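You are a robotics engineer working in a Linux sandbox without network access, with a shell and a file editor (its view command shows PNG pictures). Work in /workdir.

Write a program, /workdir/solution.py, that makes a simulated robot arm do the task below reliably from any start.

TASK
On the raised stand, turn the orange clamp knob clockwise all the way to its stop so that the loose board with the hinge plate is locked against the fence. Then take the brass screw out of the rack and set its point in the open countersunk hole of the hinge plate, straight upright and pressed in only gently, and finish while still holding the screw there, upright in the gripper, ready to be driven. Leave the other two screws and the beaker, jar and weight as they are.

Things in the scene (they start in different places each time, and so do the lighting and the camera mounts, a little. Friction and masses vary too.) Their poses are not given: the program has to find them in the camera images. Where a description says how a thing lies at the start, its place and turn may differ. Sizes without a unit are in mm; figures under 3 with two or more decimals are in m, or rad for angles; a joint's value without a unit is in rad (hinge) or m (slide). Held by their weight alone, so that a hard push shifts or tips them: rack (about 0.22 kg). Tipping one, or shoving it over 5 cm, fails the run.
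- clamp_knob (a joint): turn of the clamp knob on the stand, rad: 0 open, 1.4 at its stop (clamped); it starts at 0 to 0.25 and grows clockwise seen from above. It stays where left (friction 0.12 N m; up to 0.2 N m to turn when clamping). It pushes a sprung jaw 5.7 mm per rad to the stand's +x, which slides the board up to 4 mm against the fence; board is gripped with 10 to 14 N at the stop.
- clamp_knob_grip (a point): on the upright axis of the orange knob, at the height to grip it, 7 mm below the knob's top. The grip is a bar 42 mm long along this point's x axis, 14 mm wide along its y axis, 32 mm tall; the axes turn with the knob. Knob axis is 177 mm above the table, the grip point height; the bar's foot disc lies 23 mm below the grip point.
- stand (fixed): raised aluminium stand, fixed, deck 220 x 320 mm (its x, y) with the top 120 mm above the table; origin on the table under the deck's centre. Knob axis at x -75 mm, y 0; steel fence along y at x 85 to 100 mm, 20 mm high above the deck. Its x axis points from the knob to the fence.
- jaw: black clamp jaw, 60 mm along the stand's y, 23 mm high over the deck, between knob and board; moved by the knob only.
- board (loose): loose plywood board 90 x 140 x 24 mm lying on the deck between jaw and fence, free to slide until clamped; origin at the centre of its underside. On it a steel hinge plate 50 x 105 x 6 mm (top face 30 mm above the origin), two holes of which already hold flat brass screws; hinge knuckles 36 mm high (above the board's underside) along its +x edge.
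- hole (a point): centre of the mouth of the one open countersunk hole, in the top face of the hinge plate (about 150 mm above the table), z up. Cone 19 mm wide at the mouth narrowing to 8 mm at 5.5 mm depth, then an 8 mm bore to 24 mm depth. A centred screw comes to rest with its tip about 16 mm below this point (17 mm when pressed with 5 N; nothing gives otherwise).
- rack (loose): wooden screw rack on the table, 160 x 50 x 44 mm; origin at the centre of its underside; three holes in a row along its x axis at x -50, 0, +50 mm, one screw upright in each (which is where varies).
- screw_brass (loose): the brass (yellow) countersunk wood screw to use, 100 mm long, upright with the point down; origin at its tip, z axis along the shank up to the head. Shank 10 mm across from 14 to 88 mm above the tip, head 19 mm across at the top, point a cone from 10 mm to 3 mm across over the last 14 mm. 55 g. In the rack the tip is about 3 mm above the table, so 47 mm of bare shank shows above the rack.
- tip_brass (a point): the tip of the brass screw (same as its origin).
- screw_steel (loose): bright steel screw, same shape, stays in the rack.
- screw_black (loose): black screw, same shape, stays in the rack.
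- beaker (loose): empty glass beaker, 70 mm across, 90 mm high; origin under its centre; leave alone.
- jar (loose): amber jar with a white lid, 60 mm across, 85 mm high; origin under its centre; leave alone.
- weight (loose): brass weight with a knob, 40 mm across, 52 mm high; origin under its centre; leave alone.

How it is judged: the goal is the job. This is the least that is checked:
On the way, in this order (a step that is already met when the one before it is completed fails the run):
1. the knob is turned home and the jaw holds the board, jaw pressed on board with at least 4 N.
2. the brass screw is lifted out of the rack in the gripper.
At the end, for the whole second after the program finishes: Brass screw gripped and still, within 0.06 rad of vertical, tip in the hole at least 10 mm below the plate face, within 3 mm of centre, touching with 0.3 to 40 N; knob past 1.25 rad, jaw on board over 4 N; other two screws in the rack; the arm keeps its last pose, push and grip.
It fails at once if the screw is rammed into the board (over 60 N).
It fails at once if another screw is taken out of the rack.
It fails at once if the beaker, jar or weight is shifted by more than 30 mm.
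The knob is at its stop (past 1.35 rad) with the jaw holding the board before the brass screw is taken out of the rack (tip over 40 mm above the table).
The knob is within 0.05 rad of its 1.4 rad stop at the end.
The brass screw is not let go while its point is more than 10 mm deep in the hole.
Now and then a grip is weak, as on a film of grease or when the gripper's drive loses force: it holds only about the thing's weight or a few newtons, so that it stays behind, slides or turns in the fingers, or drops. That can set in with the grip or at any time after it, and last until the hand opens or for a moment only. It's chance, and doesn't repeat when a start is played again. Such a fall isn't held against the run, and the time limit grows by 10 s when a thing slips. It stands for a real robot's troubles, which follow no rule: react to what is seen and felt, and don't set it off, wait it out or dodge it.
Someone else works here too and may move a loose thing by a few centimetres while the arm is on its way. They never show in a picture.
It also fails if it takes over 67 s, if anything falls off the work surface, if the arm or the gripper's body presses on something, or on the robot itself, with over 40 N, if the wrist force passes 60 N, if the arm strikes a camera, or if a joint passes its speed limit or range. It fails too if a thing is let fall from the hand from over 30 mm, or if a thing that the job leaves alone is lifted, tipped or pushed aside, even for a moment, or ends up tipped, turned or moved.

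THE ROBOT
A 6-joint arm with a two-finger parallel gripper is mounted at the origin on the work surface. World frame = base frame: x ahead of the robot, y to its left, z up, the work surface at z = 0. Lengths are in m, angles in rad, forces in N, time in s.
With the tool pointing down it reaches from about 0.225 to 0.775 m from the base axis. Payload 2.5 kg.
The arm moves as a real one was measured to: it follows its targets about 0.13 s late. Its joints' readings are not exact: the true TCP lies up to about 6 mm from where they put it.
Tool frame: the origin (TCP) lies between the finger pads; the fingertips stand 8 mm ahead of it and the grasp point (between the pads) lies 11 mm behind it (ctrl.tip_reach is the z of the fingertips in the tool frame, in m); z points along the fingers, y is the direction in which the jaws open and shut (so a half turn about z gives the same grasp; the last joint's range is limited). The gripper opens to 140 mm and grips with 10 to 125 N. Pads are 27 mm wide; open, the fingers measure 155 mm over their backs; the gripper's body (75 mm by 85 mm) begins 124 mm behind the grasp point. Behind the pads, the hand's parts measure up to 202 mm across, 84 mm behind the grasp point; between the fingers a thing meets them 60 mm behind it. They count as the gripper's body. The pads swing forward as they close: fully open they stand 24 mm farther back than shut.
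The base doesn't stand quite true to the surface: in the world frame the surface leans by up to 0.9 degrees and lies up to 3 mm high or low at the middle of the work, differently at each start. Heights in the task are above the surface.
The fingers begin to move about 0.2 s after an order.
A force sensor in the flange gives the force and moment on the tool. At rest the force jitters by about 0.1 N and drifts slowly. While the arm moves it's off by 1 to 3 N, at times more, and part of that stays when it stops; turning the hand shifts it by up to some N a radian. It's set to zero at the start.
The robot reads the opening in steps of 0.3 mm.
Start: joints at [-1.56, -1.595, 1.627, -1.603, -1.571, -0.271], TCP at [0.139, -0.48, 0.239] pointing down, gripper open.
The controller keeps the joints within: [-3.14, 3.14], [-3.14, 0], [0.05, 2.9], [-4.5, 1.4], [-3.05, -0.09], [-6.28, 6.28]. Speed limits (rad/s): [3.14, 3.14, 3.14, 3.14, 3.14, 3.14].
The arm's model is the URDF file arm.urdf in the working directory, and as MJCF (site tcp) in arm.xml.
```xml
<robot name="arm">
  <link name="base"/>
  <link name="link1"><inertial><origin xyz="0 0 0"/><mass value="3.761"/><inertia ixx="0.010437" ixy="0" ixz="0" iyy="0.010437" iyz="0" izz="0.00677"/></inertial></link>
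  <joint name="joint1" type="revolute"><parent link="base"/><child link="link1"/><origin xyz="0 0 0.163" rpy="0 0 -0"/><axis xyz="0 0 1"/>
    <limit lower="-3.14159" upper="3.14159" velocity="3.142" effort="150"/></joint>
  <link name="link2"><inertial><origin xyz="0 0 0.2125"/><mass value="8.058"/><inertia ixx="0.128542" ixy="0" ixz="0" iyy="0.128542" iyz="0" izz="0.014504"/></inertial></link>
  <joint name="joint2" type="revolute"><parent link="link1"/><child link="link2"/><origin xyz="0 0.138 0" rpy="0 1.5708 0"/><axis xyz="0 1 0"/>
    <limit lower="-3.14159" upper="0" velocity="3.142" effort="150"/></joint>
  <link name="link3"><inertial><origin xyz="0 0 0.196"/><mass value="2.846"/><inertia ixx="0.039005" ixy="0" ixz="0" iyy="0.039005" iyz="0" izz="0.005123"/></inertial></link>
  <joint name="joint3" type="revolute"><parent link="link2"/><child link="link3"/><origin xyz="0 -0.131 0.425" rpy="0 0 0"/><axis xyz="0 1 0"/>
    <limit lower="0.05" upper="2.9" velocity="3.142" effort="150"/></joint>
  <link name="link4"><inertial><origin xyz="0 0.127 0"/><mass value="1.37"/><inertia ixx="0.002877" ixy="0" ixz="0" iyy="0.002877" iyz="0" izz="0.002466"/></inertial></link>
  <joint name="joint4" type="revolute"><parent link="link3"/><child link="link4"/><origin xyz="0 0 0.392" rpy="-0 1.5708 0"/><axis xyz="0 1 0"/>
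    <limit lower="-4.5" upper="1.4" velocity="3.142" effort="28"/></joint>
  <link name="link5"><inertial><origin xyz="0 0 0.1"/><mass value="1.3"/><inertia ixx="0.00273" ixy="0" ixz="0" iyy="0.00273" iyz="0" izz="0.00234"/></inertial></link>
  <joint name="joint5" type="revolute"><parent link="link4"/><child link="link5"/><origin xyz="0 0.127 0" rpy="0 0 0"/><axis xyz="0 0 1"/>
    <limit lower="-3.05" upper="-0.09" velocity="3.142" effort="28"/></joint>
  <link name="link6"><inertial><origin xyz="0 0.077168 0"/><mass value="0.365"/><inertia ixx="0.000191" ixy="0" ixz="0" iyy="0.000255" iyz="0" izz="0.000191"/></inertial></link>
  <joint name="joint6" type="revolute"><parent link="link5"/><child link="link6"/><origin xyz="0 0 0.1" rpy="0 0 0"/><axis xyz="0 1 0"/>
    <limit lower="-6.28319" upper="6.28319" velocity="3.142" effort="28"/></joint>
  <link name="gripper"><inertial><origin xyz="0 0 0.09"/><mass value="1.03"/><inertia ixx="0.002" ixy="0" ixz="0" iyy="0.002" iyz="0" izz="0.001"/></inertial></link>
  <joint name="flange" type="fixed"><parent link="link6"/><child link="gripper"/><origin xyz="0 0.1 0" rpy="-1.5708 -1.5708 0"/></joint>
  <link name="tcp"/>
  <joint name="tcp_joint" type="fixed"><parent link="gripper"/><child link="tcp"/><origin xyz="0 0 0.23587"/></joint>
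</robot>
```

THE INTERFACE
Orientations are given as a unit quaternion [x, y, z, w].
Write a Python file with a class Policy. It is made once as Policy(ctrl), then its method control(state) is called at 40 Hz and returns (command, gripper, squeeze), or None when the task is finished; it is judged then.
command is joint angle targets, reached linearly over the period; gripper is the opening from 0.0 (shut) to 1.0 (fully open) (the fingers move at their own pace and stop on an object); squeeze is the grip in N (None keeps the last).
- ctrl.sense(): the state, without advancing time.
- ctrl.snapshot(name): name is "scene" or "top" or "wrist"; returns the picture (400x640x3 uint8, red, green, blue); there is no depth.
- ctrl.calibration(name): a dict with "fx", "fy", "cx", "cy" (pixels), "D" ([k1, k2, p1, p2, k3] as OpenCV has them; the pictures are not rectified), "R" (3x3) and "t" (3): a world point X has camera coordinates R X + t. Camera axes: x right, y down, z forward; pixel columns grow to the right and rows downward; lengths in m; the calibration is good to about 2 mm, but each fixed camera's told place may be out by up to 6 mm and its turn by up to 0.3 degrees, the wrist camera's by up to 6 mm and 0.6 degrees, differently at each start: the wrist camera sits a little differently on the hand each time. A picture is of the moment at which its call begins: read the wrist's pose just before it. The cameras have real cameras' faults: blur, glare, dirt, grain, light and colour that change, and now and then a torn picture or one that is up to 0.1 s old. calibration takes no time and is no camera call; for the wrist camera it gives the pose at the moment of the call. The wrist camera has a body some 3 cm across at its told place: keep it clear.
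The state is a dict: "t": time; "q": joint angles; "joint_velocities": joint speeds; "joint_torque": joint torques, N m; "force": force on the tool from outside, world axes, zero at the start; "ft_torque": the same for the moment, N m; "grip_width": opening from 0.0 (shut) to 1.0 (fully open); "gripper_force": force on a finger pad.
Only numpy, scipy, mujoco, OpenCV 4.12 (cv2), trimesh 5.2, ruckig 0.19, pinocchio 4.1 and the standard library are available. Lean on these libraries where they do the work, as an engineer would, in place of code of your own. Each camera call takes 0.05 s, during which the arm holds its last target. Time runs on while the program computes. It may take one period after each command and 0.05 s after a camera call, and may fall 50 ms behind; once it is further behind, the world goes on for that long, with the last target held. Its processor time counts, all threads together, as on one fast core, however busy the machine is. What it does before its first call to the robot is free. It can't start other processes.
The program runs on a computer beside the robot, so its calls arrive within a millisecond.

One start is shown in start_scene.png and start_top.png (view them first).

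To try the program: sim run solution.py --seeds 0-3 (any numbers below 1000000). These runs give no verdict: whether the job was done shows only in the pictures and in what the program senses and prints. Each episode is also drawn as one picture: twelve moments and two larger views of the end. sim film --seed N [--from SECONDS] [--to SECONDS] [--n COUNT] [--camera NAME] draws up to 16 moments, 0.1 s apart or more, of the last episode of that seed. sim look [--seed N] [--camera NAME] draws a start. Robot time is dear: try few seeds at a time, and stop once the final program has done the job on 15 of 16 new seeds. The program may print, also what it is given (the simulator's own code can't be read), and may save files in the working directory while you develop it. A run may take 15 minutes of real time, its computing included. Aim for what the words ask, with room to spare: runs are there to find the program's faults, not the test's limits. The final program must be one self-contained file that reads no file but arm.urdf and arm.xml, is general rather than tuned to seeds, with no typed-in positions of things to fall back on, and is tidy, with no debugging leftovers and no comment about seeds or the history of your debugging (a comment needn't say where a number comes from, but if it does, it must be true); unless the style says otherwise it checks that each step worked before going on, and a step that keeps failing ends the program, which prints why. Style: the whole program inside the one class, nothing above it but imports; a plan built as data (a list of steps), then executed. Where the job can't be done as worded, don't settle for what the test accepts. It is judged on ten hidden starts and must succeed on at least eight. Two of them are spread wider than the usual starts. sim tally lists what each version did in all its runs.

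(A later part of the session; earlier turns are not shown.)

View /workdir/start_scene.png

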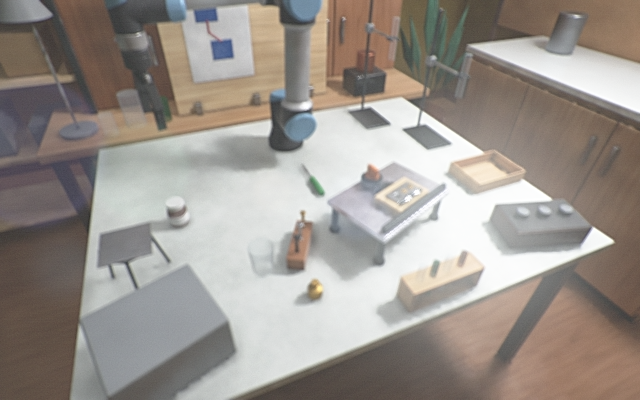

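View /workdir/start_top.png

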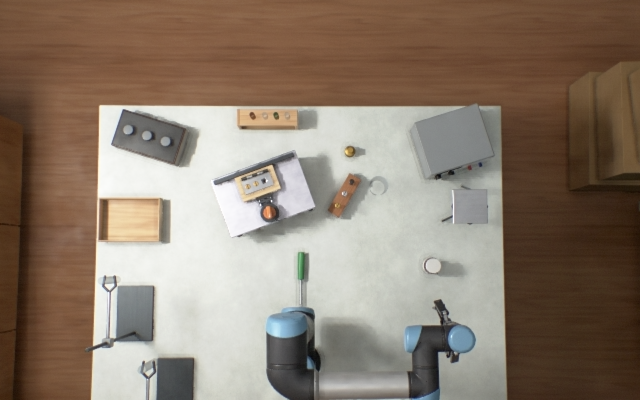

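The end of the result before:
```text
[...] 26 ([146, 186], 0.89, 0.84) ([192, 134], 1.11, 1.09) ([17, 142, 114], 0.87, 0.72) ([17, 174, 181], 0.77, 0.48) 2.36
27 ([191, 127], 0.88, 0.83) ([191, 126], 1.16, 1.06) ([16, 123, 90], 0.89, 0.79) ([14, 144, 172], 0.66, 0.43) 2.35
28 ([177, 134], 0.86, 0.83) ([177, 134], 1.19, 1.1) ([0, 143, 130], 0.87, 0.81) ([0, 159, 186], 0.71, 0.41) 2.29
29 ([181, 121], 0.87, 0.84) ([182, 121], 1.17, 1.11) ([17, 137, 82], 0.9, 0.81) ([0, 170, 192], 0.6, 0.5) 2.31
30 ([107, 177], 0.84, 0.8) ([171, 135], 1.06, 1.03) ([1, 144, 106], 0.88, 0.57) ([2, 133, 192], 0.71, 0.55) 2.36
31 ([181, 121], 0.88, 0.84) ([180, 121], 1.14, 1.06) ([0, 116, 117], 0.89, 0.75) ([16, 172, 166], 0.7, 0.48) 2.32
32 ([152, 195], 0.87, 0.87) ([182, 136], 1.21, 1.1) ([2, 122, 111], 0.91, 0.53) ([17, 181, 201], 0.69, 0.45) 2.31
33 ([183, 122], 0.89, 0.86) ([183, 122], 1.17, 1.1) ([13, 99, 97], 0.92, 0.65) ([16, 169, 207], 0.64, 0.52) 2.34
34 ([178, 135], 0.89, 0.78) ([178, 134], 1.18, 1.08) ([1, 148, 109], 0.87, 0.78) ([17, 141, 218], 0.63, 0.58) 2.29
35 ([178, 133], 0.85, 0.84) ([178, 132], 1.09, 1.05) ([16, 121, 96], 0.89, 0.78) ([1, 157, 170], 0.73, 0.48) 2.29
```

```bash
cd /workdir; cat > dev/base.py <<'E'
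import cv2
import mujoco
import numpy as np
import ruckig
import pickle, time
from scipy import fft
from scipy.spatial.transform import Rotation

class Base:
    DT=0.025
    def __init__(self, ctrl):
        cv2.setNumThreads(1)
        np.set_printoptions(precision=4,suppress=True,linewidth=200)
        self.ctrl=ctrl
        self.model=mujoco.MjModel.from_xml_path('arm.xml');self.data=mujoco.MjData(self.model)
        self.state=ctrl.sense();self.q=np.array(self.state['q'])
        p,R=self.fk(self.q);self.pose=np.r_[p,np.arctan2(R[1,0],R[0,0]),0]
        self.opening=.14;self.squeeze=40;self.g=self.run();self.log=[];self.pics=[]
    def control(self,st):
        self.state=st
        self.log.append(np.r_[st['t'],self.pose,self.fk(st['q'])[0],st['force'],st['ft_torque'],st['grip_width']*.14,st['gripper_force'],st['q']])
        try: next(self.g)
        except StopIteration:
            pickle.dump((np.array(self.log),self.pics),open(f'data/e{int(time.time()*1000)%10**9}.pkl','wb'));return None
        return self.q,self.opening/.14,self.squeeze
    def fk(self,q):
        self.data.qpos[:]=q;mujoco.mj_kinematics(self.model,self.data)
        return self.data.site_xpos[0].copy(),self.data.site_xmat[0].reshape(3,3).copy()
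    def rot(self,yaw,tilt): return Rotation.from_euler('ZYX',[yaw,tilt,np.pi]).as_matrix()
    def ik(self,pose,q):
        q=q.copy();G=self.rot(*pose[3:]);J=np.zeros((6,6))
        for _ in range(30):
            p,R=self.fk(q);e=np.r_[pose[:3]-p,cv2.Rodrigues(G@R.T)[0].ravel()]
            if abs(e).max()<2e-5:break
            mujoco.mj_comPos(self.model,self.data);mujoco.mj_jacSite(self.model,self.data,J[:3],J[3:],0)
            d=np.linalg.solve(J,e);q+=d*min(1,.3/abs(d).max())
        return q
    def move(self,goal,v=.5,w=1.8,a=1.5):
        i=ruckig.InputParameter(5);i.current_position=self.pose;i.target_position=goal
        i.max_velocity=[v]*3+[w]*2;i.max_acceleration=[a]*3+[6]*2;i.max_jerk=[10]*3+[40]*2;i.synchronization=ruckig.Synchronization.Phase
        T=ruckig.Trajectory(5);ruckig.Ruckig(5).calculate(i,T)
        for t in np.arange(self.DT,T.duration+self.DT,self.DT):
            self.pose=np.array(T.at_time(min(t,T.duration))[0]);self.q=self.ik(self.pose,self.q);yield
    def wait(self,s):
        for _ in range(round(s/self.DT)):yield
    def snap(self,n,tag=''):
        q=self.ctrl.sense();c=self.ctrl.calibration(n);c=dict(c,img=self.ctrl.snapshot(n),tool=self.fk(q['q']),tag=tag,name=n,time=q['t'],w=q['grip_width']*.14)
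        self.pics.append(c);return c
    def project(self,c,P):
        X=P@c['R'].T+c['t'];x=X[...,:2]/X[...,2:];r=(x*x).sum(-1,keepdims=True);D=c['D']
        return x*(1+r*(D[0]+r*(D[1]+r*D[4])))*[c['fx'],c['fy']]+[c['cx'],c['cy']]
    def survey(self):
        c=self.snap('top');r=.005;t0=time.process_time()
        X,Y=np.meshgrid(np.arange(180)*r,np.arange(288)*r-.72,indexing='ij')
        def feats(z):
            L=np.log(cv2.remap(c['img'],self.project(c,np.stack([X,Y,X*0+z],-1)).astype('f'),None,cv2.INTER_LINEAR).astype('f')+8)
            return L[...,0]-L[...,1],L[...,0]-L[...,2]
        def grid(h,a):
            n=int(h/r);u=np.arange(-n,n+1)*r;X,Y=np.meshgrid(u,u,indexing='ij');a=np.reshape(a,(-1,1,1))
            return X*np.cos(a)+Y*np.sin(a),-X*np.sin(a)+Y*np.cos(a)
        soft=lambda d:np.clip(d/r+.5,0,1)
        box=lambda x,y,a,b:soft(a-abs(x))*soft(b-abs(y))
        def ncc(f,T,W):
            S=lambda a:a.sum((1,2),keepdims=True)
            W=W/S(W);T=T-S(T*W);T=T/np.sqrt(S(T*T*W));n=T.shape[1]//2
            F=lambda k:np.conj(fft.rfft2(k.astype('f'),f.shape));I=lambda a:fft.irfft2(a,f.shape)
            Ff=fft.rfft2(f);Fw=F(W);m=I(Ff*Fw);v=I(fft.rfft2(f*f)*Fw)-m*m
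            return np.roll(I(Ff*F(T*W))/np.sqrt(np.maximum(v,0)+.03**2),(n,n),(1,2))
        A=np.arange(18)*np.pi/18;x,y=grid(.115,A);red,warm=feats(.16)
        B=ncc(warm,box(x,y,.045,.07)-box(x,y,.027,.052),box(x,y,.057,.082))
        d=np.hypot(*grid(.05,0));K=ncc(red,soft(.021-d),soft(.045-d))[0]
        a,i,j=np.unravel_index(B.argmax(),B.shape);b=np.array([X[i,j],Y[i,j]])
        K[abs(np.hypot(X-b[0],Y-b[1])-.118)>.025]=0;i=K.argmax();k=np.array([X.flat[i],Y.flat[i]]);a=A[a]
        if (b-k)@[np.cos(a),np.sin(a)]<0:a-=np.pi
        R=ncc(feats(.044)[0],box(x,y,.08,.025),box(x,y,.1,.045));ra,i,j=np.unravel_index(R.argmax(),R.shape)
        print('survey',time.process_time()-t0,k,b,a)
        return k,b,a,np.array([X[i,j],Y[i,j]]),(A[ra]+np.pi/2)%np.pi-np.pi/2
E
cat > dev/e1_.py <<'E'
class Policy(Base):
    def run(s):
        k,b,a,r,ra=s.survey()
        def look(p,tag):
            yield from s.move(np.array(p));yield from s.wait(.4);s.snap('wrist',tag)
        yield from look([*(k+b)/2,.25,a,0],'mid')
        yield from look([*k,.215,a,0],'knob')
        yield from look([*k,.215,a-1.3,0],'knob2')
        yield from look([*b,.215,a,0],'b')
        yield from look([*b,.215,a-1.57,0],'b2')
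        yield from look([*b,.215,a-3.1,0],'b3')
        yield from look([*r,.22,ra,0],'r')
        s.opening=.05
        yield from look([*r,.16,ra,0],'r2')
        yield from look([*r,.125,ra,0],'r3')
        s.opening=.019
        yield from look([*r,.14,ra,.5],'r4')
        yield from look([*r,.14,ra,-.5],'r5')
        s.opening=0
        yield from look([*r,.2,ra+1.57,0],'r6')
E
cat dev/base.py dev/e1_.py > dev/e1.py; time sim run dev/e1.py --seeds 0-1; ls data
cat > dev/show.py <<'E'
import pickle,sys,cv2,numpy as np,glob,os
f=sorted(glob.glob('data/e*.pkl'),key=os.path.getmtime)[int(sys.argv[1])];print(f)
L,P=pickle.load(open(f,'rb'))[:2]
I=[cv2.putText(p['img'][...,::-1].copy(),f"{i} {p['tag']} {p['time']:.1f}",(5,20),0,.6,(0,0,255),2) for i,p in enumerate(P) if p['name']=='wrist' or len(sys.argv)>2]
while len(I)%3:I.append(I[0]*0)
cv2.imwrite('m.png',np.vstack([np.hstack(I[k:k+3]) for k in range(0,len(I),3)]))
E
python dev/show.py -1
```

View /workdir/m.png

```text
seed 0: ran (20.38 s, 0.46 s of it while the program computed)
  peaks (forces smoothed over 0.04 s; joint_speed as a share of its limit): {'wrist_N': 2.42, 'joint_speed': 0.73}
  printed:
    survey 0.8596341399999999 [0.475 0.075] [0.585 0.105] 0.0
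seed 1: ran (20.89 s, 0.54 s of it while the program computed)
  peaks (forces smoothed over 0.04 s; joint_speed as a share of its limit): {'wrist_N': 2.22, 'joint_speed': 0.78}
  printed:
    survey 0.919582695 [0.445 0.235] [0.55 0.27] 0.3490658503988659
seed 0 drawn, picture: /workdir/pics/film_3_0.png
seed 1 drawn, picture: /workdir/pics/film_3_1.png
2 run
e217556901.pkl
e217561332.pkl
p0.pkl
top
data/e217561332.pkl

real	1m26.920s
user	0m0.042s
sys	0m0.004s
```

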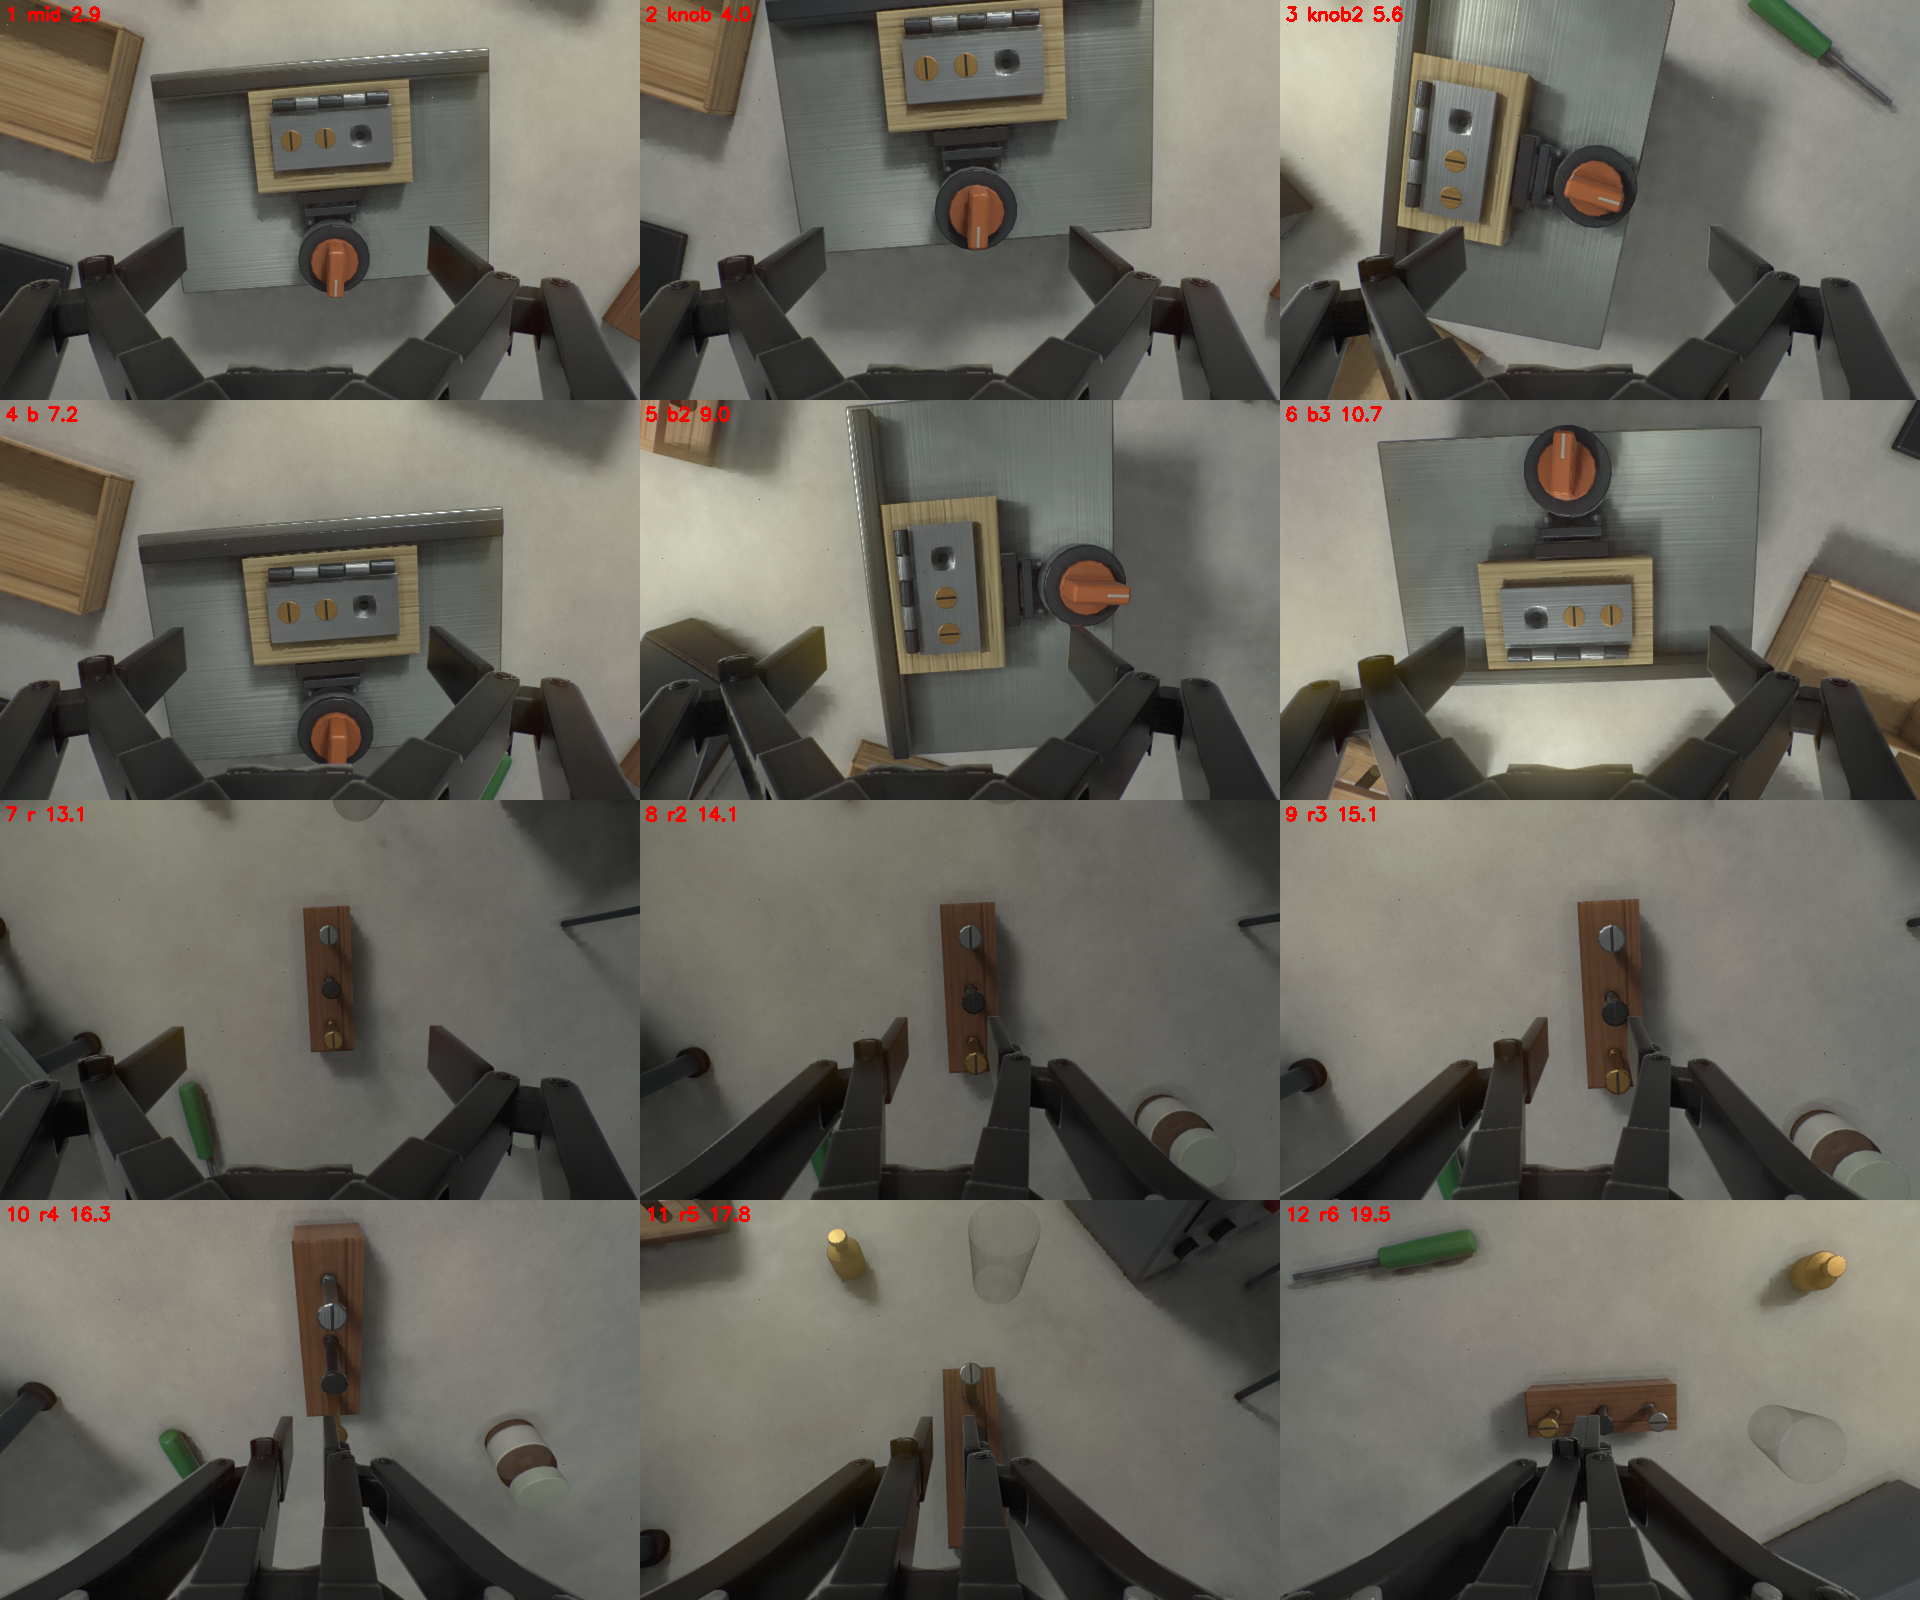

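```bash
cd /workdir; cat > dev/rect.py <<'E'
import pickle,sys,cv2,numpy as np,glob,os
sys.path.insert(0,'dev');from base import Base
B=Base.__new__(Base)
def rect(c,p,z,yaw,h,r):
    n=int(h/r);u=np.arange(-n,n+1)*r;x,y=np.meshgrid(-u,-u,indexing='ij')
    P=np.stack([p[0]+x*np.cos(yaw)-y*np.sin(yaw),p[1]+x*np.sin(yaw)+y*np.cos(yaw),x*0+z],-1)
    return cv2.remap(c['img'],B.project(c,P).astype('f'),None,cv2.INTER_CUBIC)[...,::-1]
rows=[]
for f in sorted(glob.glob('data/e*.pkl')):
    L,P=pickle.load(open(f,'rb'));b=P[4]['tool'][0];R=P[4]['tool'][1];a=np.arctan2(R[1,0],R[0,0]);k=P[2]['tool'][0];r=P[7]['tool'][0]
    c=P[4];print(f,R.T@(-c['R'].T@c['t']-b),R.T@c['R'].T)
    rows.append(np.hstack([rect(P[i],b,.15,a,.08,1/3000) for i in (1,4,5,6)]))
    rows.append(np.hstack([rect(P[i],k,.184,a,.04,1/6000) for i in (2,6)]+[rect(P[i],r,.1,0,.08,1/3000) for i in (9,10)]))
cv2.imwrite('m.png',np.vstack(rows))
E
python dev/rect.py
```

View /workdir/m.png

View /workdir/pics/film_3_0.png

```text
data/e217556901.pkl [ 0.06649889  0.00398383 -0.21598318] [[ 7.29010117e-04 -9.80115393e-01 -1.98427024e-01]
 [ 9.99999638e-01  6.27236224e-04  5.75758139e-04]
 [-4.39848798e-04 -1.98427372e-01  9.80115495e-01]]
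data/e217561332.pkl [ 0.06648414  0.0039409  -0.21596712] [[ 7.85021302e-04 -9.80097880e-01 -1.98513296e-01]
 [ 9.99999570e-01  6.71334437e-04  6.39994942e-04]
 [-4.93988874e-04 -1.98513713e-01  9.80097986e-01]]
```

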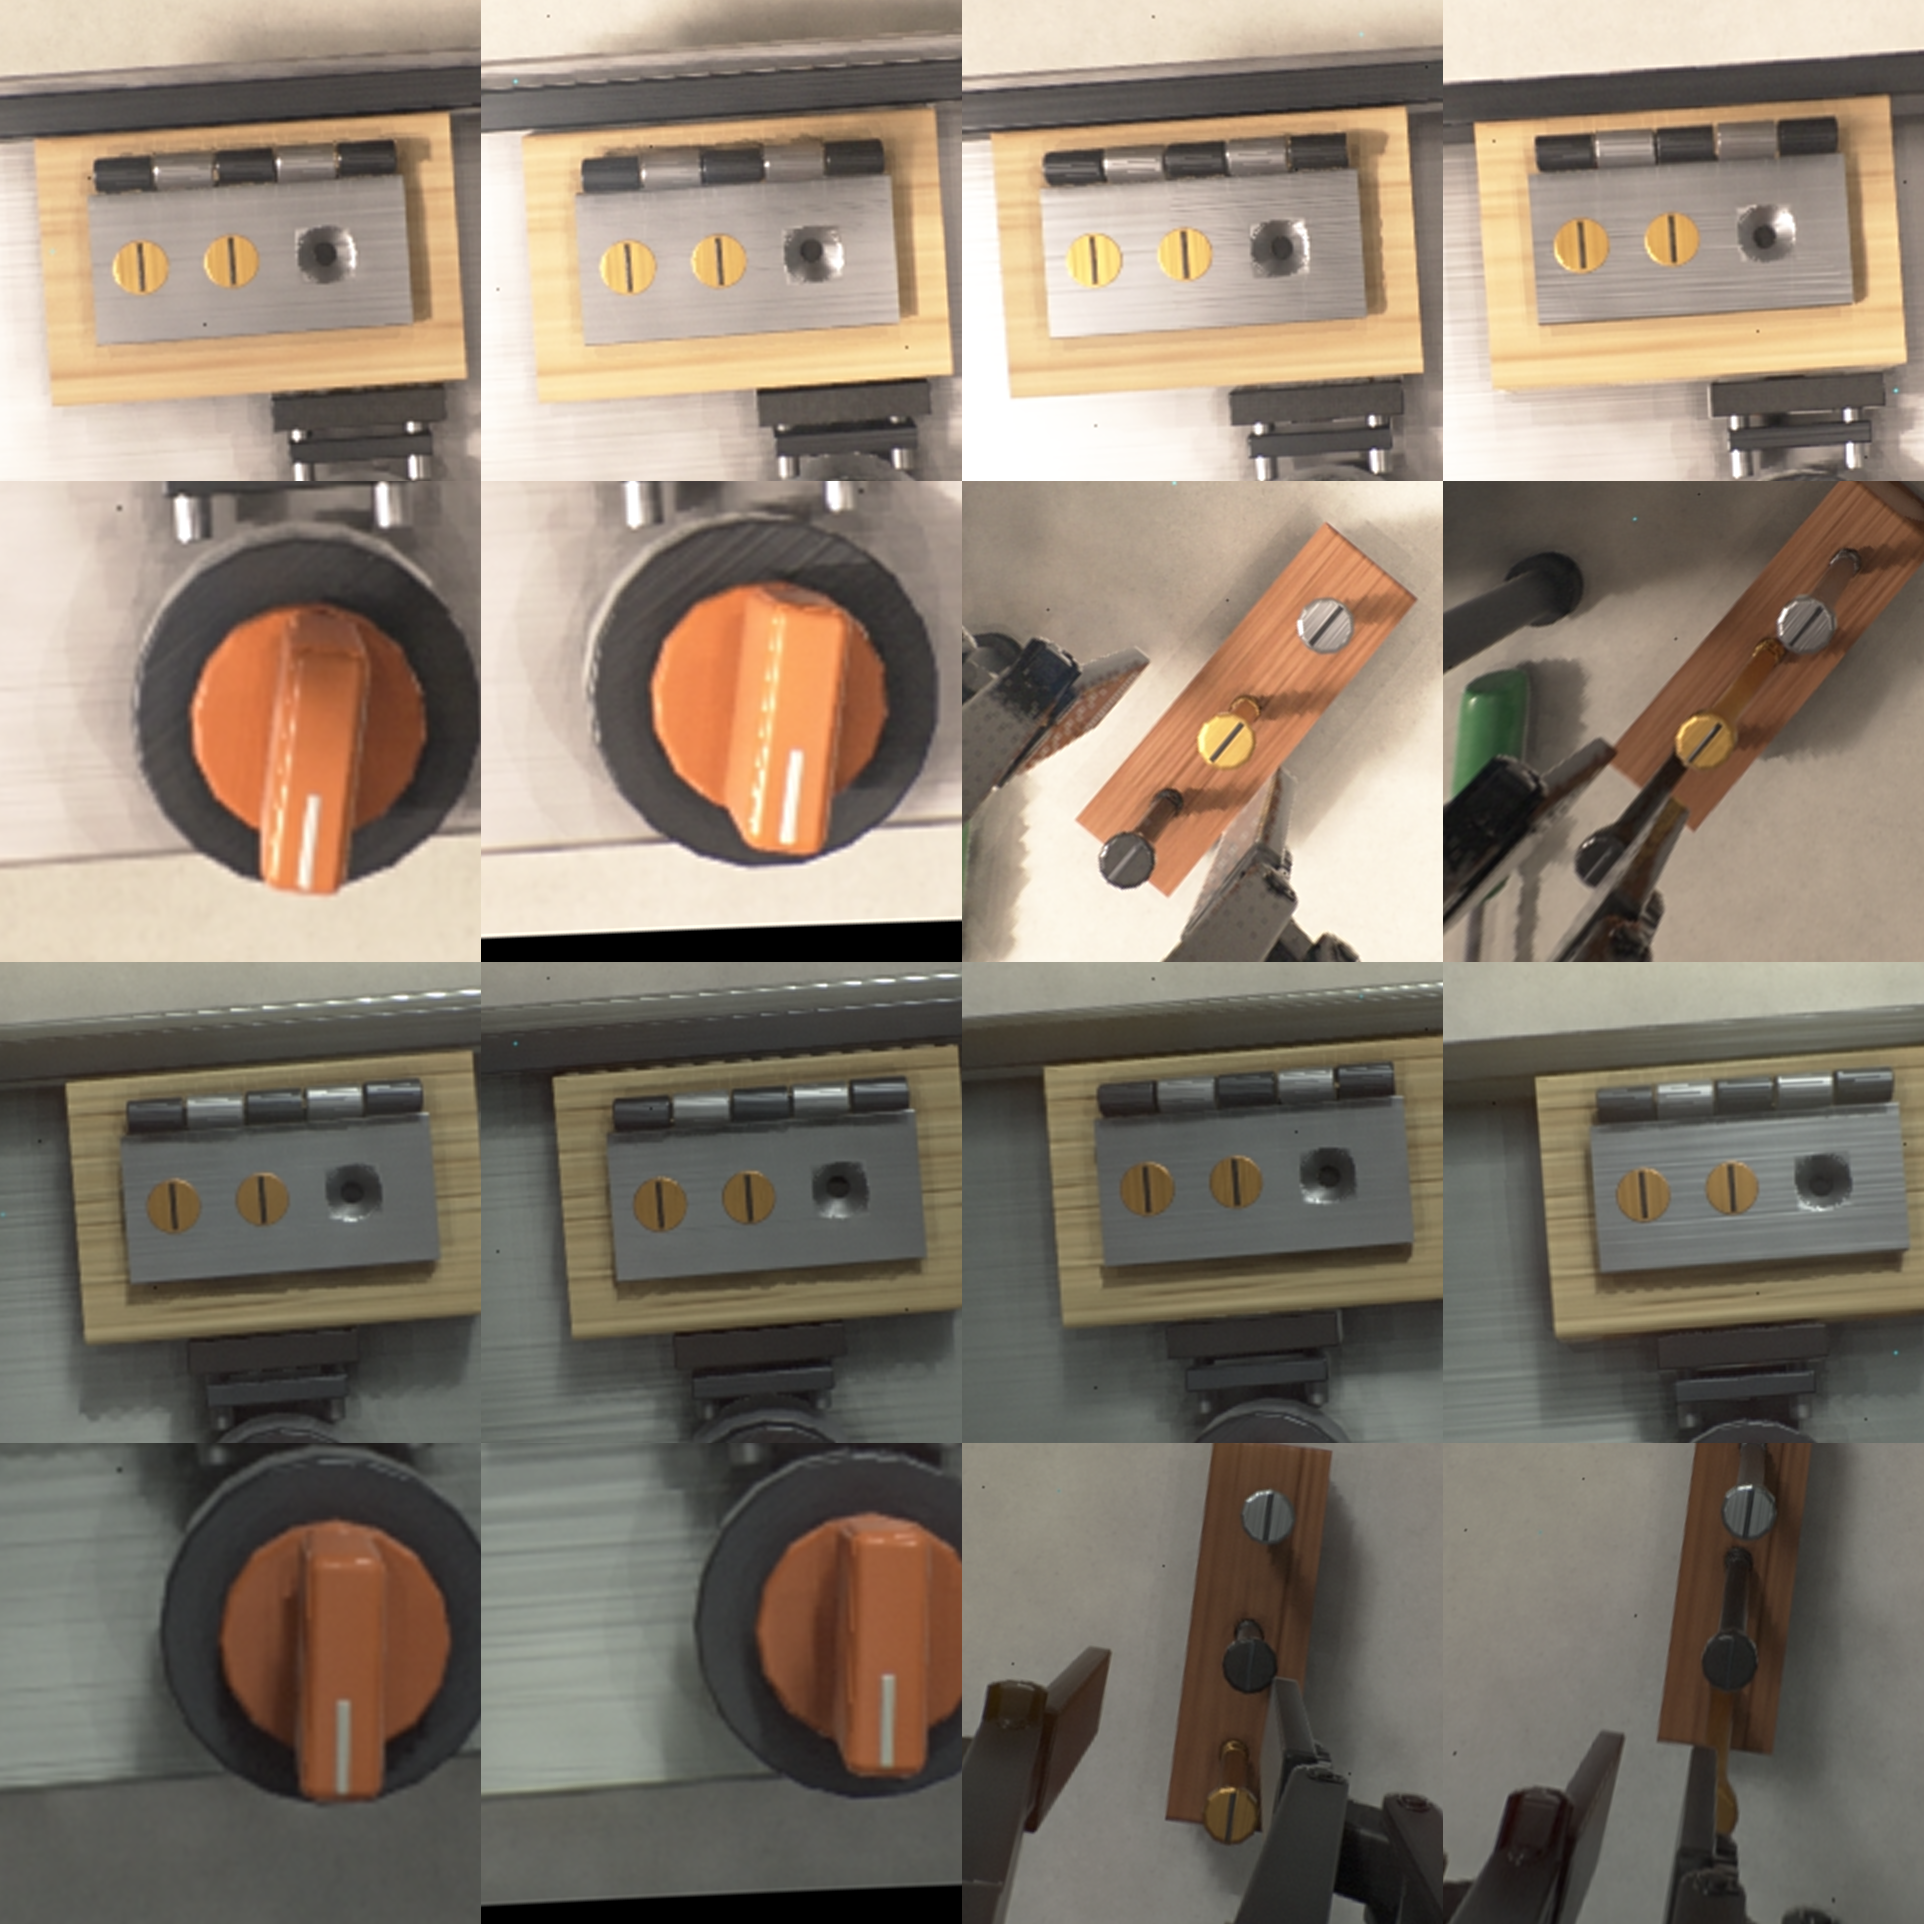

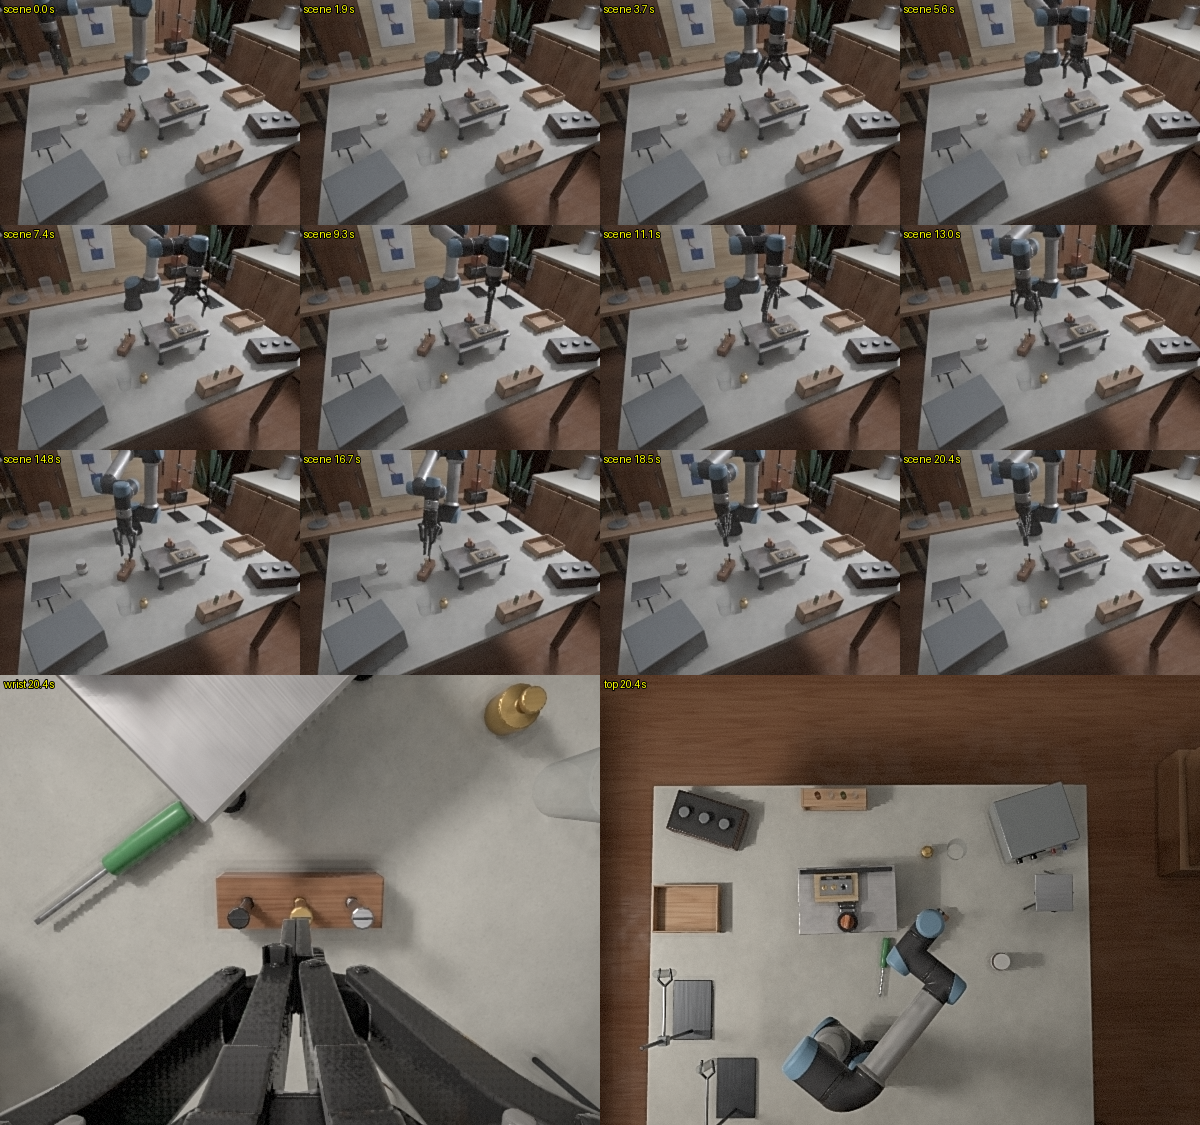

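```bash
cd /workdir; cat > dev/vis.txt <<'E'
    # ------------------------------------------------------------------ pictures

    def snapshot(self, camera="wrist"):
        """A white-balanced picture with its calibration and the tool's pose."""
        tool = self.forward(self.ctrl.sense()["q"])
        told = self.ctrl.calibration(camera)
        return self.make_view(self.ctrl.snapshot(camera), told, tool, camera == "wrist")

    def make_view(self, picture, told, tool, on_wrist):
        image = picture.astype(np.float32)
        pixels = image[::8, ::8].reshape(-1, 3) + 1
        grey = pixels[np.ptp(pixels, axis=1) < 0.3 * pixels.max(1)]
        grey = grey[grey.max(1) < 250]
        if len(grey) > 100:
            image /= np.median(grey / grey.mean(1, keepdims=True), axis=0)
        rotation = np.array(told["R"])
        centre = -rotation.T @ told["t"] + on_wrist * (tool[1] @ self.mount)
        return SimpleNamespace(image=image, R=rotation, centre=centre, tool=tool, D=told["D"],
                               f=np.array([told["fx"], told["fy"]]),
                               c=np.array([told["cx"], told["cy"]]))

    @staticmethod
    def sample(view, points):
        """Colours seen at a 2-D array of world points."""
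        rays = (points - view.centre) @ view.R.T
        xy = rays[..., :2] / np.maximum(rays[..., 2:], 0.01)
        r2 = np.minimum(xy[..., :1] ** 2 + xy[..., 1:] ** 2, 1.5)
        k1, k2, _, _, k3 = view.D
        pixels = xy * (1 + r2 * (k1 + r2 * (k2 + r2 * k3))) * view.f + view.c
        return cv2.remap(view.image, pixels.astype(np.float32), None, cv2.INTER_LINEAR,
                         borderMode=cv2.BORDER_REPLICATE)

    def plan_view(self, view, centre, half_size, cell, hue):
        """World points of a level grid about `centre`, and how strong `hue` is at each."""
        xs, ys = (np.arange(-round(h / cell), round(h / cell)) * cell for h in half_size)
        grid = np.stack(np.meshgrid(xs, ys, [0.0], indexing="ij"), -1)[:, :, 0] + centre
        return grid, np.log(self.sample(view, grid) + 8) @ np.float32(hue)

    @staticmethod
    def correlate(feature, cell, pattern, radius, angles):
        """Normalised correlation [angle, x, y] with a turned pattern.

        pattern(x, y) gives two depths: inside the coloured shape, and inside the window.
        """
        n = int(radius / cell)
        u = np.arange(-n, n + 1, dtype=np.float32) * cell
        cos, sin = (f(np.float32(angles))[:, None, None] for f in (np.cos, np.sin))
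        depths = pattern(u[:, None] * cos + u * sin, u * cos - u[:, None] * sin)
        shape, window = (np.clip(d / cell + 0.5, 0, 1) for d in depths)
        window /= window.sum((1, 2), keepdims=True)
        shape -= (shape * window).sum((1, 2), keepdims=True)
        shape /= np.sqrt((shape ** 2 * window).sum((1, 2), keepdims=True))
        size = feature.shape
        shape, window = (fft.rfft2(k, size).conj() for k in (shape * window, window))
        first, second = fft.rfft2(feature), fft.rfft2(feature ** 2)
        variance = fft.irfft2(second * window, size) - fft.irfft2(first * window, size) ** 2
        scores = fft.irfft2(first * shape, size) / np.sqrt(np.maximum(variance, 0) + 0.02 ** 2)
        return np.roll(scores, (n, n), (1, 2))

    def search(self, view, centre, half_size, cell, hue, pattern, radius, angles=(0.0,)):
        """Best (x, y, z, yaw) of a flat pattern near `centre`, and its score."""
        grid, feature = self.plan_view(view, centre, np.add(half_size, radius), cell, hue)
        scores = self.correlate(feature, cell, pattern, radius, angles)
        scores[:, (abs(grid - centre)[..., :2] > half_size).any(-1)] = -1
        a, i, j = np.unravel_index(scores.argmax(), scores.shape)
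        return np.r_[grid[i, j], angles[a]], scores[a, i, j]

    @staticmethod
    def in_box(x, y, half_x, half_y):
        return np.minimum(half_x - abs(x), half_y - abs(y))

    @staticmethod
    def in_disc(x, y, radius):
        return radius - np.hypot(x, y)

    def board_pattern(self, x, y):
        wood = np.minimum(self.in_box(x, y, 0.045, 0.070), -self.in_box(x - 0.005, y, 0.030, 0.052))
        heads = np.maximum(*(self.in_disc(x, y - at, 0.009) for at in self.PLATE_SCREWS_Y))
        return np.maximum(wood, heads), self.in_box(x, y, 0.057, 0.082)

    def knob_pattern(self, x, y):
        return self.in_disc(x, y, 0.022), self.in_disc(x, y, 0.042)

    def pointer_pattern(self, x, y):
        return self.in_box(x + 0.0125, y, 0.0075, 0.001), self.in_box(x + 0.008, y, 0.011, 0.004)

    def rack_pattern(self, x, y):
        return self.in_box(x, y, 0.080, 0.025), self.in_box(x, y, 0.100, 0.045)

    # An outline has a row per point: x, y, the normal that leaves the colour, top z, bottom z.

    @staticmethod
    def circle_outline(y, radius, top, bottom, count=32):
        a = np.arange(count) * 2 * np.pi / count
        normals = np.c_[np.cos(a), np.sin(a)]
        return np.c_[radius * normals + [0, y], normals, np.tile([top, bottom], (count, 1))]

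    @staticmethod
    def box_outline(half_x, half_y, top, bottom, outward=1):
        along_x, along_y = (np.arange(0.004 - h, h - 0.003, 0.004) for h in (half_x, half_y))
        rows = [(s * half_x, y, s * outward, 0) for s in (-1, 1) for y in along_y]
        rows += [(x, s * half_y, 0, s * outward) for s in (-1, 1) for x in along_x]
        return np.c_[rows, np.tile([top, bottom], (len(rows), 1))]

    def find_edges(self, view, points, normals, hue, reach):
        """How far along each normal `hue` falls most steeply, and by how much."""
        step = 0.0002
        offsets = np.arange(-reach - 0.002, reach + 0.002, step)
        profiles = self.sample(view, points[:, None] + offsets[:, None] * normals[:, None]) @ hue
        fall = -ndimage.gaussian_filter1d(profiles, 0.0007 / step, axis=1, order=1)
        fall[:, abs(offsets) > reach] = 0
        return offsets[fall.argmax(1)], fall.max(1)

    def fit_outline(self, view, outline, pose, hue, free):
        """Refine the `free` parts of (x, y, z, yaw); also the share of the outline that fits."""
        pose = np.array(pose)

        def place(values):
            pose[free] = values
            turn = self.turn(pose[3])[:, :2]
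            points, normals = outline[:, :2] @ turn.T + pose[:3], outline[:, 2:4] @ turn.T
            points[:, 2] += heights
            return points, normals

        def misfit(values):
            points, normals = place(values)
            seen = view.centre + rays * ((points[:, 2] - view.centre[2]) / rays[:, 2])[:, None]
            return ((seen - points) * normals).sum(1) * 1000

        heights = outline[:, 4]
        points, normals = place(pose[free])
        outward = np.sign((outline[:, :2] * outline[:, 2:4]).sum(1))
        side_shows = outward * ((view.centre - points) * normals).sum(1) > 0
        heights = np.where(side_shows, outline[:, 5], outline[:, 4])
        for reach in (0.007, 0.003, 0.002):
            points, normals = place(pose[free])
            offsets, strength = self.find_edges(view, points, normals, hue, reach)
            rays = points + offsets[:, None] * normals - view.centre
            weights = np.minimum(strength / (np.percentile(strength, 60) + 1e-9), 1)
            fit = least_squares(lambda v: weights * misfit(v), pose[free], loss="cauchy",
                                f_scale=0.5, x_scale="jac", max_nfev=12)
            errors = misfit(fit.x)
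        return pose, np.mean((abs(errors) < 1.0) & (weights > 0.25))

    # ------------------------------------------------------------------ things

    def see_board(self, view):
        """(x, y, z, yaw) of the centre of the hinge plate's face, or None."""
        angles = self.board[3] + np.linspace(-0.18, 0.18, 7)
        rough, score = self.search(view, self.board[:3], (0.07, 0.07), 0.0025, self.WARM,
                                   self.board_pattern, 0.09, angles)
        plate = self.box_outline(0.025, 0.0525, 0.0, -0.006, outward=-1)
        outline = np.vstack([self.box_outline(0.045, 0.070, -0.006, -0.030),
                             plate[plate[:, 0] < 0.024],
                             *(self.circle_outline(y, 0.009, 0.0, 0.0) for y in self.PLATE_SCREWS_Y)])
        pose, share = self.fit_outline(view, outline, rough, self.WARM, [0, 1, 2, 3])
        self.dbg('board', rough, score, pose, share)
        if score > 0.35 and share > 0.5 and abs(pose[2] - self.PLATE_Z) < 0.025:
            return pose
        return None

    def see_knob(self, view, board):
        """(x, y, z, yaw) of the centre of the knob's top, or None."""
        foot = np.r_[self.knob[:2], board[2] + self.KNOB_FOOT_Z - self.PLATE_Z]
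        rough, _ = self.search(view, foot, (0.03, 0.03), 0.0015, self.RED, self.knob_pattern, 0.042)
        outline = self.circle_outline(0.0, 0.022, 0.0, -0.003, 64)
        pose, share = self.fit_outline(view, outline, rough, self.RED, [0, 1])
        pose[2] += self.KNOB_TOP_Z - self.KNOB_FOOT_Z
        angles = board[3] - np.arange(-0.2, self.KNOB_STOP + 0.2, 0.02)
        pointer, score = self.search(view, pose[:3], (0.0012, 0.0012), 0.0005, self.PALE,
                                     self.pointer_pattern, 0.0228, angles)
        pose[3] = pointer[3]
        self.dbg('knob', pose, share, 1000*(pointer-pose)[:2], score, 'angle', board[3]-pose[3])
        return pose if share > 0.5 and score > 0.4 else None

    def see_rack(self, view):
        """(x, y, z, yaw) of the centre of the rack's top, or None."""
        angles = self.rack[3] + np.linspace(-0.6, 0.6, 17)
        rough, score = self.search(view, self.rack[:3], (0.082, 0.082), 0.003, self.RED,
                                   self.rack_pattern, 0.11, angles)
        outline = self.box_outline(0.080, 0.025, 0.0, -self.RACK_Z)
        pose, share = self.fit_outline(view, outline, rough, self.RED, [0, 1, 2, 3])
        self.dbg('rack', rough, score, pose, share)
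        if score > 0.5 and share > 0.5 and abs(pose[2] - self.RACK_Z) < 0.025:
            return pose
        return None

    def see_brass_head(self, view, places):
        """Centre of the top of the brass screw's head, if it is near one of `places`."""
        def pattern(x, y):
            return self.in_disc(x, y, self.HEAD_RADIUS), self.in_disc(x, y, 0.015)

        found = []
        outline = self.circle_outline(0.0, self.HEAD_RADIUS, 0.0, -0.002)
        for place in places:
            rough, score = self.search(view, place, (0.008, 0.008), 0.001, self.YELLOW, pattern, 0.016)
            _, yellow = self.plan_view(view, rough[:3], (0.006, 0.006), 0.001, self.YELLOW)
            found.append((np.median(yellow), score, rough))
        yellow, score, rough = max(found, key=lambda f: f[0])
        pose, share = self.fit_outline(view, outline, rough, self.YELLOW, [0, 1])
        self.dbg('head', np.array([f[:2] for f in found]).ravel(), pose, share)
        return pose[:3] if yellow > 0.05 and score > 0.4 and share > 0.45 else None

    @staticmethod
    def turn(yaw):
        return cv2.Rodrigues(np.array([0.0, 0.0, yaw]))[0]
E
cat > dev/t1.py <<'E'
import pickle,glob,time,cv2,numpy as np
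from types import SimpleNamespace
from scipy import fft,ndimage
from scipy.optimize import least_squares
np.set_printoptions(precision=4,suppress=True,linewidth=200)
exec('''class V:
    RED=(1,-1,0);WARM=(1,0,-1);YELLOW=(-.35,1,-.65);PALE=(-.5,.5,.5)
    PLATE_SCREWS_Y=(.007,.037);PLATE_Z=.15;KNOB_FOOT_Z=.154;KNOB_TOP_Z=.184;KNOB_STOP=1.4;RACK_Z=.044;HEAD_RADIUS=.0095;mount=np.zeros(3)
    def dbg(s,*a):print('  ',*[np.round(x,4) if not isinstance(x,str) else x for x in a])
'''+open('dev/vis.txt').read())
for f in sorted(glob.glob('data/e*.pkl')):
    L,P=pickle.load(open(f,'rb'));v=V();yaw=lambda c:np.arctan2(c['tool'][1][1,0],c['tool'][1][0,0])
    v.board=np.r_[P[4]['tool'][0][:2],.15,yaw(P[4])];v.knob=P[2]['tool'][0];v.rack=np.r_[P[7]['tool'][0][:2],.044,yaw(P[7])]
    for c in P[1:]:
        t=time.process_time();w=v.make_view(c['img'],c,c['tool'],True);print(c['tag'])
        if c['tag'][0]!='r':
            b=v.see_board(w)
            if b is not None:v.see_knob(w,b)
        else:
            r=v.see_rack(w)
            if r is not None:
                h=v.see_brass_head(w,[r[:3]+v.turn(r[3])@[x,0,.059] for x in(-.05,0,.05)])
                if h is not None:print('   rel',v.turn(r[3]).T@(h-r[:3]))
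        print('   t',round(time.process_time()-t,2))
E
OMP_NUM_THREADS=1 python dev/t1.py
```

```text
mid
   board [0.58   0.1    0.15   0.0599] 0.8877 [0.5788 0.1014 0.1535 0.0678] 0.9774
   knob [ 0.4683  0.0614  0.1875 -0.1122] 0.8906 [ 1.  -0.5] 0.9189 angle 0.18
   t 0.28
knob
   board [0.5775 0.1025 0.15   0.0599] 0.905 [0.5779 0.1029 0.153  0.0649] 0.9955
   knob [ 0.467   0.0627  0.187  -0.1351] 0.875 [ 1.  -0.5] 0.9174 angle 0.2
   t 0.28
knob2
   board [0.58   0.105  0.15   0.0599] 0.7061 [0.5798 0.1084 0.1517 0.0689] 0.5656
   knob [ 0.4675  0.0668  0.1857 -0.1111] 0.8125 [1. 0.] 0.8804 angle 0.18
   t 0.26
b
   board [0.58   0.1    0.15   0.0599] 0.8835 [0.5784 0.0994 0.1517 0.0632] 0.7783
   knob [ 0.4685  0.0597  0.1857 -1.5168] 0.9062 [ 0. -1.] 0.5221 angle 1.58
   t 0.18
b2
   board [0.5825 0.1025 0.15   0.0599] 0.8661 [0.5809 0.1036 0.153  0.0655] 0.9955
   knob [ 0.4705  0.0633  0.187  -0.1145] 0.8438 [1. 0.] 0.9406 angle 0.18
   t 0.18
b3
   board [0.585  0.1025 0.15   0.0599] 0.8898 [0.5858 0.1021 0.1516 0.0694] 0.9955
   knob [ 0.4736  0.0625  0.1856 -0.1306] 0.8281 [ 1.  -0.5] 0.925 angle 0.2
   t 0.13
r
   rack [ 0.439  -0.196   0.044  -0.6982] 0.8668 [ 0.439  -0.1972  0.0439 -0.6967] 0.97
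   head [-0.0011  0.1601  0.2043  0.8809  0.0306  0.005 ] [ 0.4393 -0.1982  0.1029  0.    ] 1.0
   rel [ 0.0008 -0.0006  0.059 ]
   t 0.07
r2
   rack [ 0.439  -0.199   0.044  -0.6982] 0.8636 [ 0.4386 -0.1973  0.0438 -0.6974] 0.95
   head [0.0026 0.0941 0.2291 0.8659 0.0325 0.0336] [ 0.4392 -0.198   0.1028  0.    ] 0.875
   rel [ 0.001  -0.0001  0.059 ]
   t 0.07
r3
   rack [ 0.439  -0.199   0.044  -0.6982] 0.8618 [ 0.4384 -0.1974  0.0435 -0.6979] 0.95
   head [-0.0075  0.1212  0.2415  0.839   0.0299  0.0301] [ 0.4388 -0.1981  0.1025  0.    ] 0.9688
   rel [ 0.0007 -0.0003  0.059 ]
   t 0.07
r4
   rack [ 0.442  -0.199   0.044  -0.6982] 0.8407 [ 0.4398 -0.1965  0.0441 -0.7041] 0.93
   head [-0.0137  0.033   0.2221  0.7675  0.0494  0.1598] [ 0.4394 -0.1984  0.1031  0.    ] 0.7812
   rel [ 0.0009 -0.0018  0.059 ]
   t 0.07
r5
   rack [ 0.439  -0.193   0.044  -0.7732] 0.7201 [ 0.44   -0.1943  0.0393 -0.7981] 0.35
   t 0.09
r6
   rack [ 0.442  -0.199   0.044  -0.6982] 0.8265 [ 0.44   -0.2022  0.0426 -0.696 ] 0.88
   head [0.0271 0.104  0.1753 0.6004 0.0354 0.0744] [ 0.4466 -0.1976  0.1016  0.    ] 0.3438
   t 0.12
mid
   board [0.5575 0.2575 0.15   0.409 ] 0.8579 [0.556  0.258  0.1483 0.4275] 0.9186
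   knob [0.4514 0.217  0.1823 0.3475] 0.8906 [1.  0.5] 0.9143 angle 0.08
   t 0.75
knob
   board [0.555 0.26  0.15  0.409] 0.7368 [0.5552 0.2596 0.1476 0.4253] 0.9095
   knob [0.4503 0.2186 0.1816 0.3253] 0.8906 [1. 0.] 0.9032 angle 0.1
   t 0.26
knob2
   board [0.56  0.26  0.15  0.409] 0.7552 [0.5612 0.2611 0.1456 0.4266] 0.7692
   knob [0.4553 0.2201 0.1796 0.3266] 0.8438 [1.  0.5] 0.9222 angle 0.1
   t 0.24
b
   board [0.5575 0.2575 0.15   0.409 ] 0.853 [0.5562 0.256  0.1466 0.4274] 0.9457
   knob [ 0.4516  0.2151  0.1806 -0.8926] 0.875 [-1. -1.] 0.4048 angle 1.32
   t 0.31
b2
   board [0.5625 0.255  0.15   0.409 ] 0.8096 [0.5627 0.2567 0.1479 0.4263] 0.9729
   knob [0.4581 0.2157 0.1819 0.3263] 0.875 [1.  0.5] 0.9267 angle 0.1
   t 0.28
b3
   board [0.5625 0.25   0.15   0.409 ] 0.8276 [0.5639 0.2513 0.1471 0.4269] 0.8733
   knob [0.4582 0.21   0.1811 0.3469] 0.875 [1.  0.5] 0.9051 angle 0.08
   t 0.24
r
   rack [ 0.508  -0.235   0.044  -0.0996] 0.8704 [ 0.5092 -0.236   0.0407 -0.125 ] 1.0
   head [0.1948 0.8474 0.0439 0.1113 0.0396 0.0674] [ 0.4607 -0.2299  0.0997  0.    ] 0.9062
   rel [-0.0489 -0.      0.059 ]
   t 0.14
r2
   rack [ 0.511  -0.235   0.044  -0.1746] 0.8159 [ 0.5093 -0.2358  0.0411 -0.1249] 0.82
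   head [0.199  0.839  0.0286 0.1189 0.0356 0.0983] [ 0.4606 -0.2295  0.1001  0.    ] 0.8125
   rel [-0.0491  0.0002  0.059 ]
   t 0.16
r3
   rack [ 0.511  -0.235   0.044  -0.1746] 0.79 [ 0.5094 -0.2357  0.0412 -0.1244] 0.79
   head [0.205  0.8282 0.0181 0.0709 0.0376 0.0863] [ 0.4604 -0.2294  0.1002  0.    ] 0.6562
   rel [-0.0493  0.0002  0.059 ]
   t 0.15
r4
   rack [ 0.514  -0.235   0.044  -0.0996] 0.774 [ 0.5097 -0.2342  0.0411 -0.1288] 0.98
   head [0.0545 0.4332 0.0447 0.0774 0.0362 0.0908] [ 0.464  -0.2397  0.1001  0.    ] 0.5
   rel [-0.0447 -0.0113  0.059 ]
   t 0.14
r5
   rack [ 0.511  -0.238   0.044  -0.0996] 0.4878 [ 0.5088 -0.237   0.0386 -0.1292] 0.74
   t 0.08
r6
   rack [ 0.508  -0.238   0.044  -0.0996] 0.8083 [ 0.5071 -0.2427  0.0401 -0.1201] 0.88
   head [ 0.2119  0.8561 -0.0038  0.0373 -0.0042  0.1017] [ 0.4584 -0.2362  0.0991  0.    ] 0.7812
   rel [-0.049   0.0006  0.059 ]
   t 0.15
```

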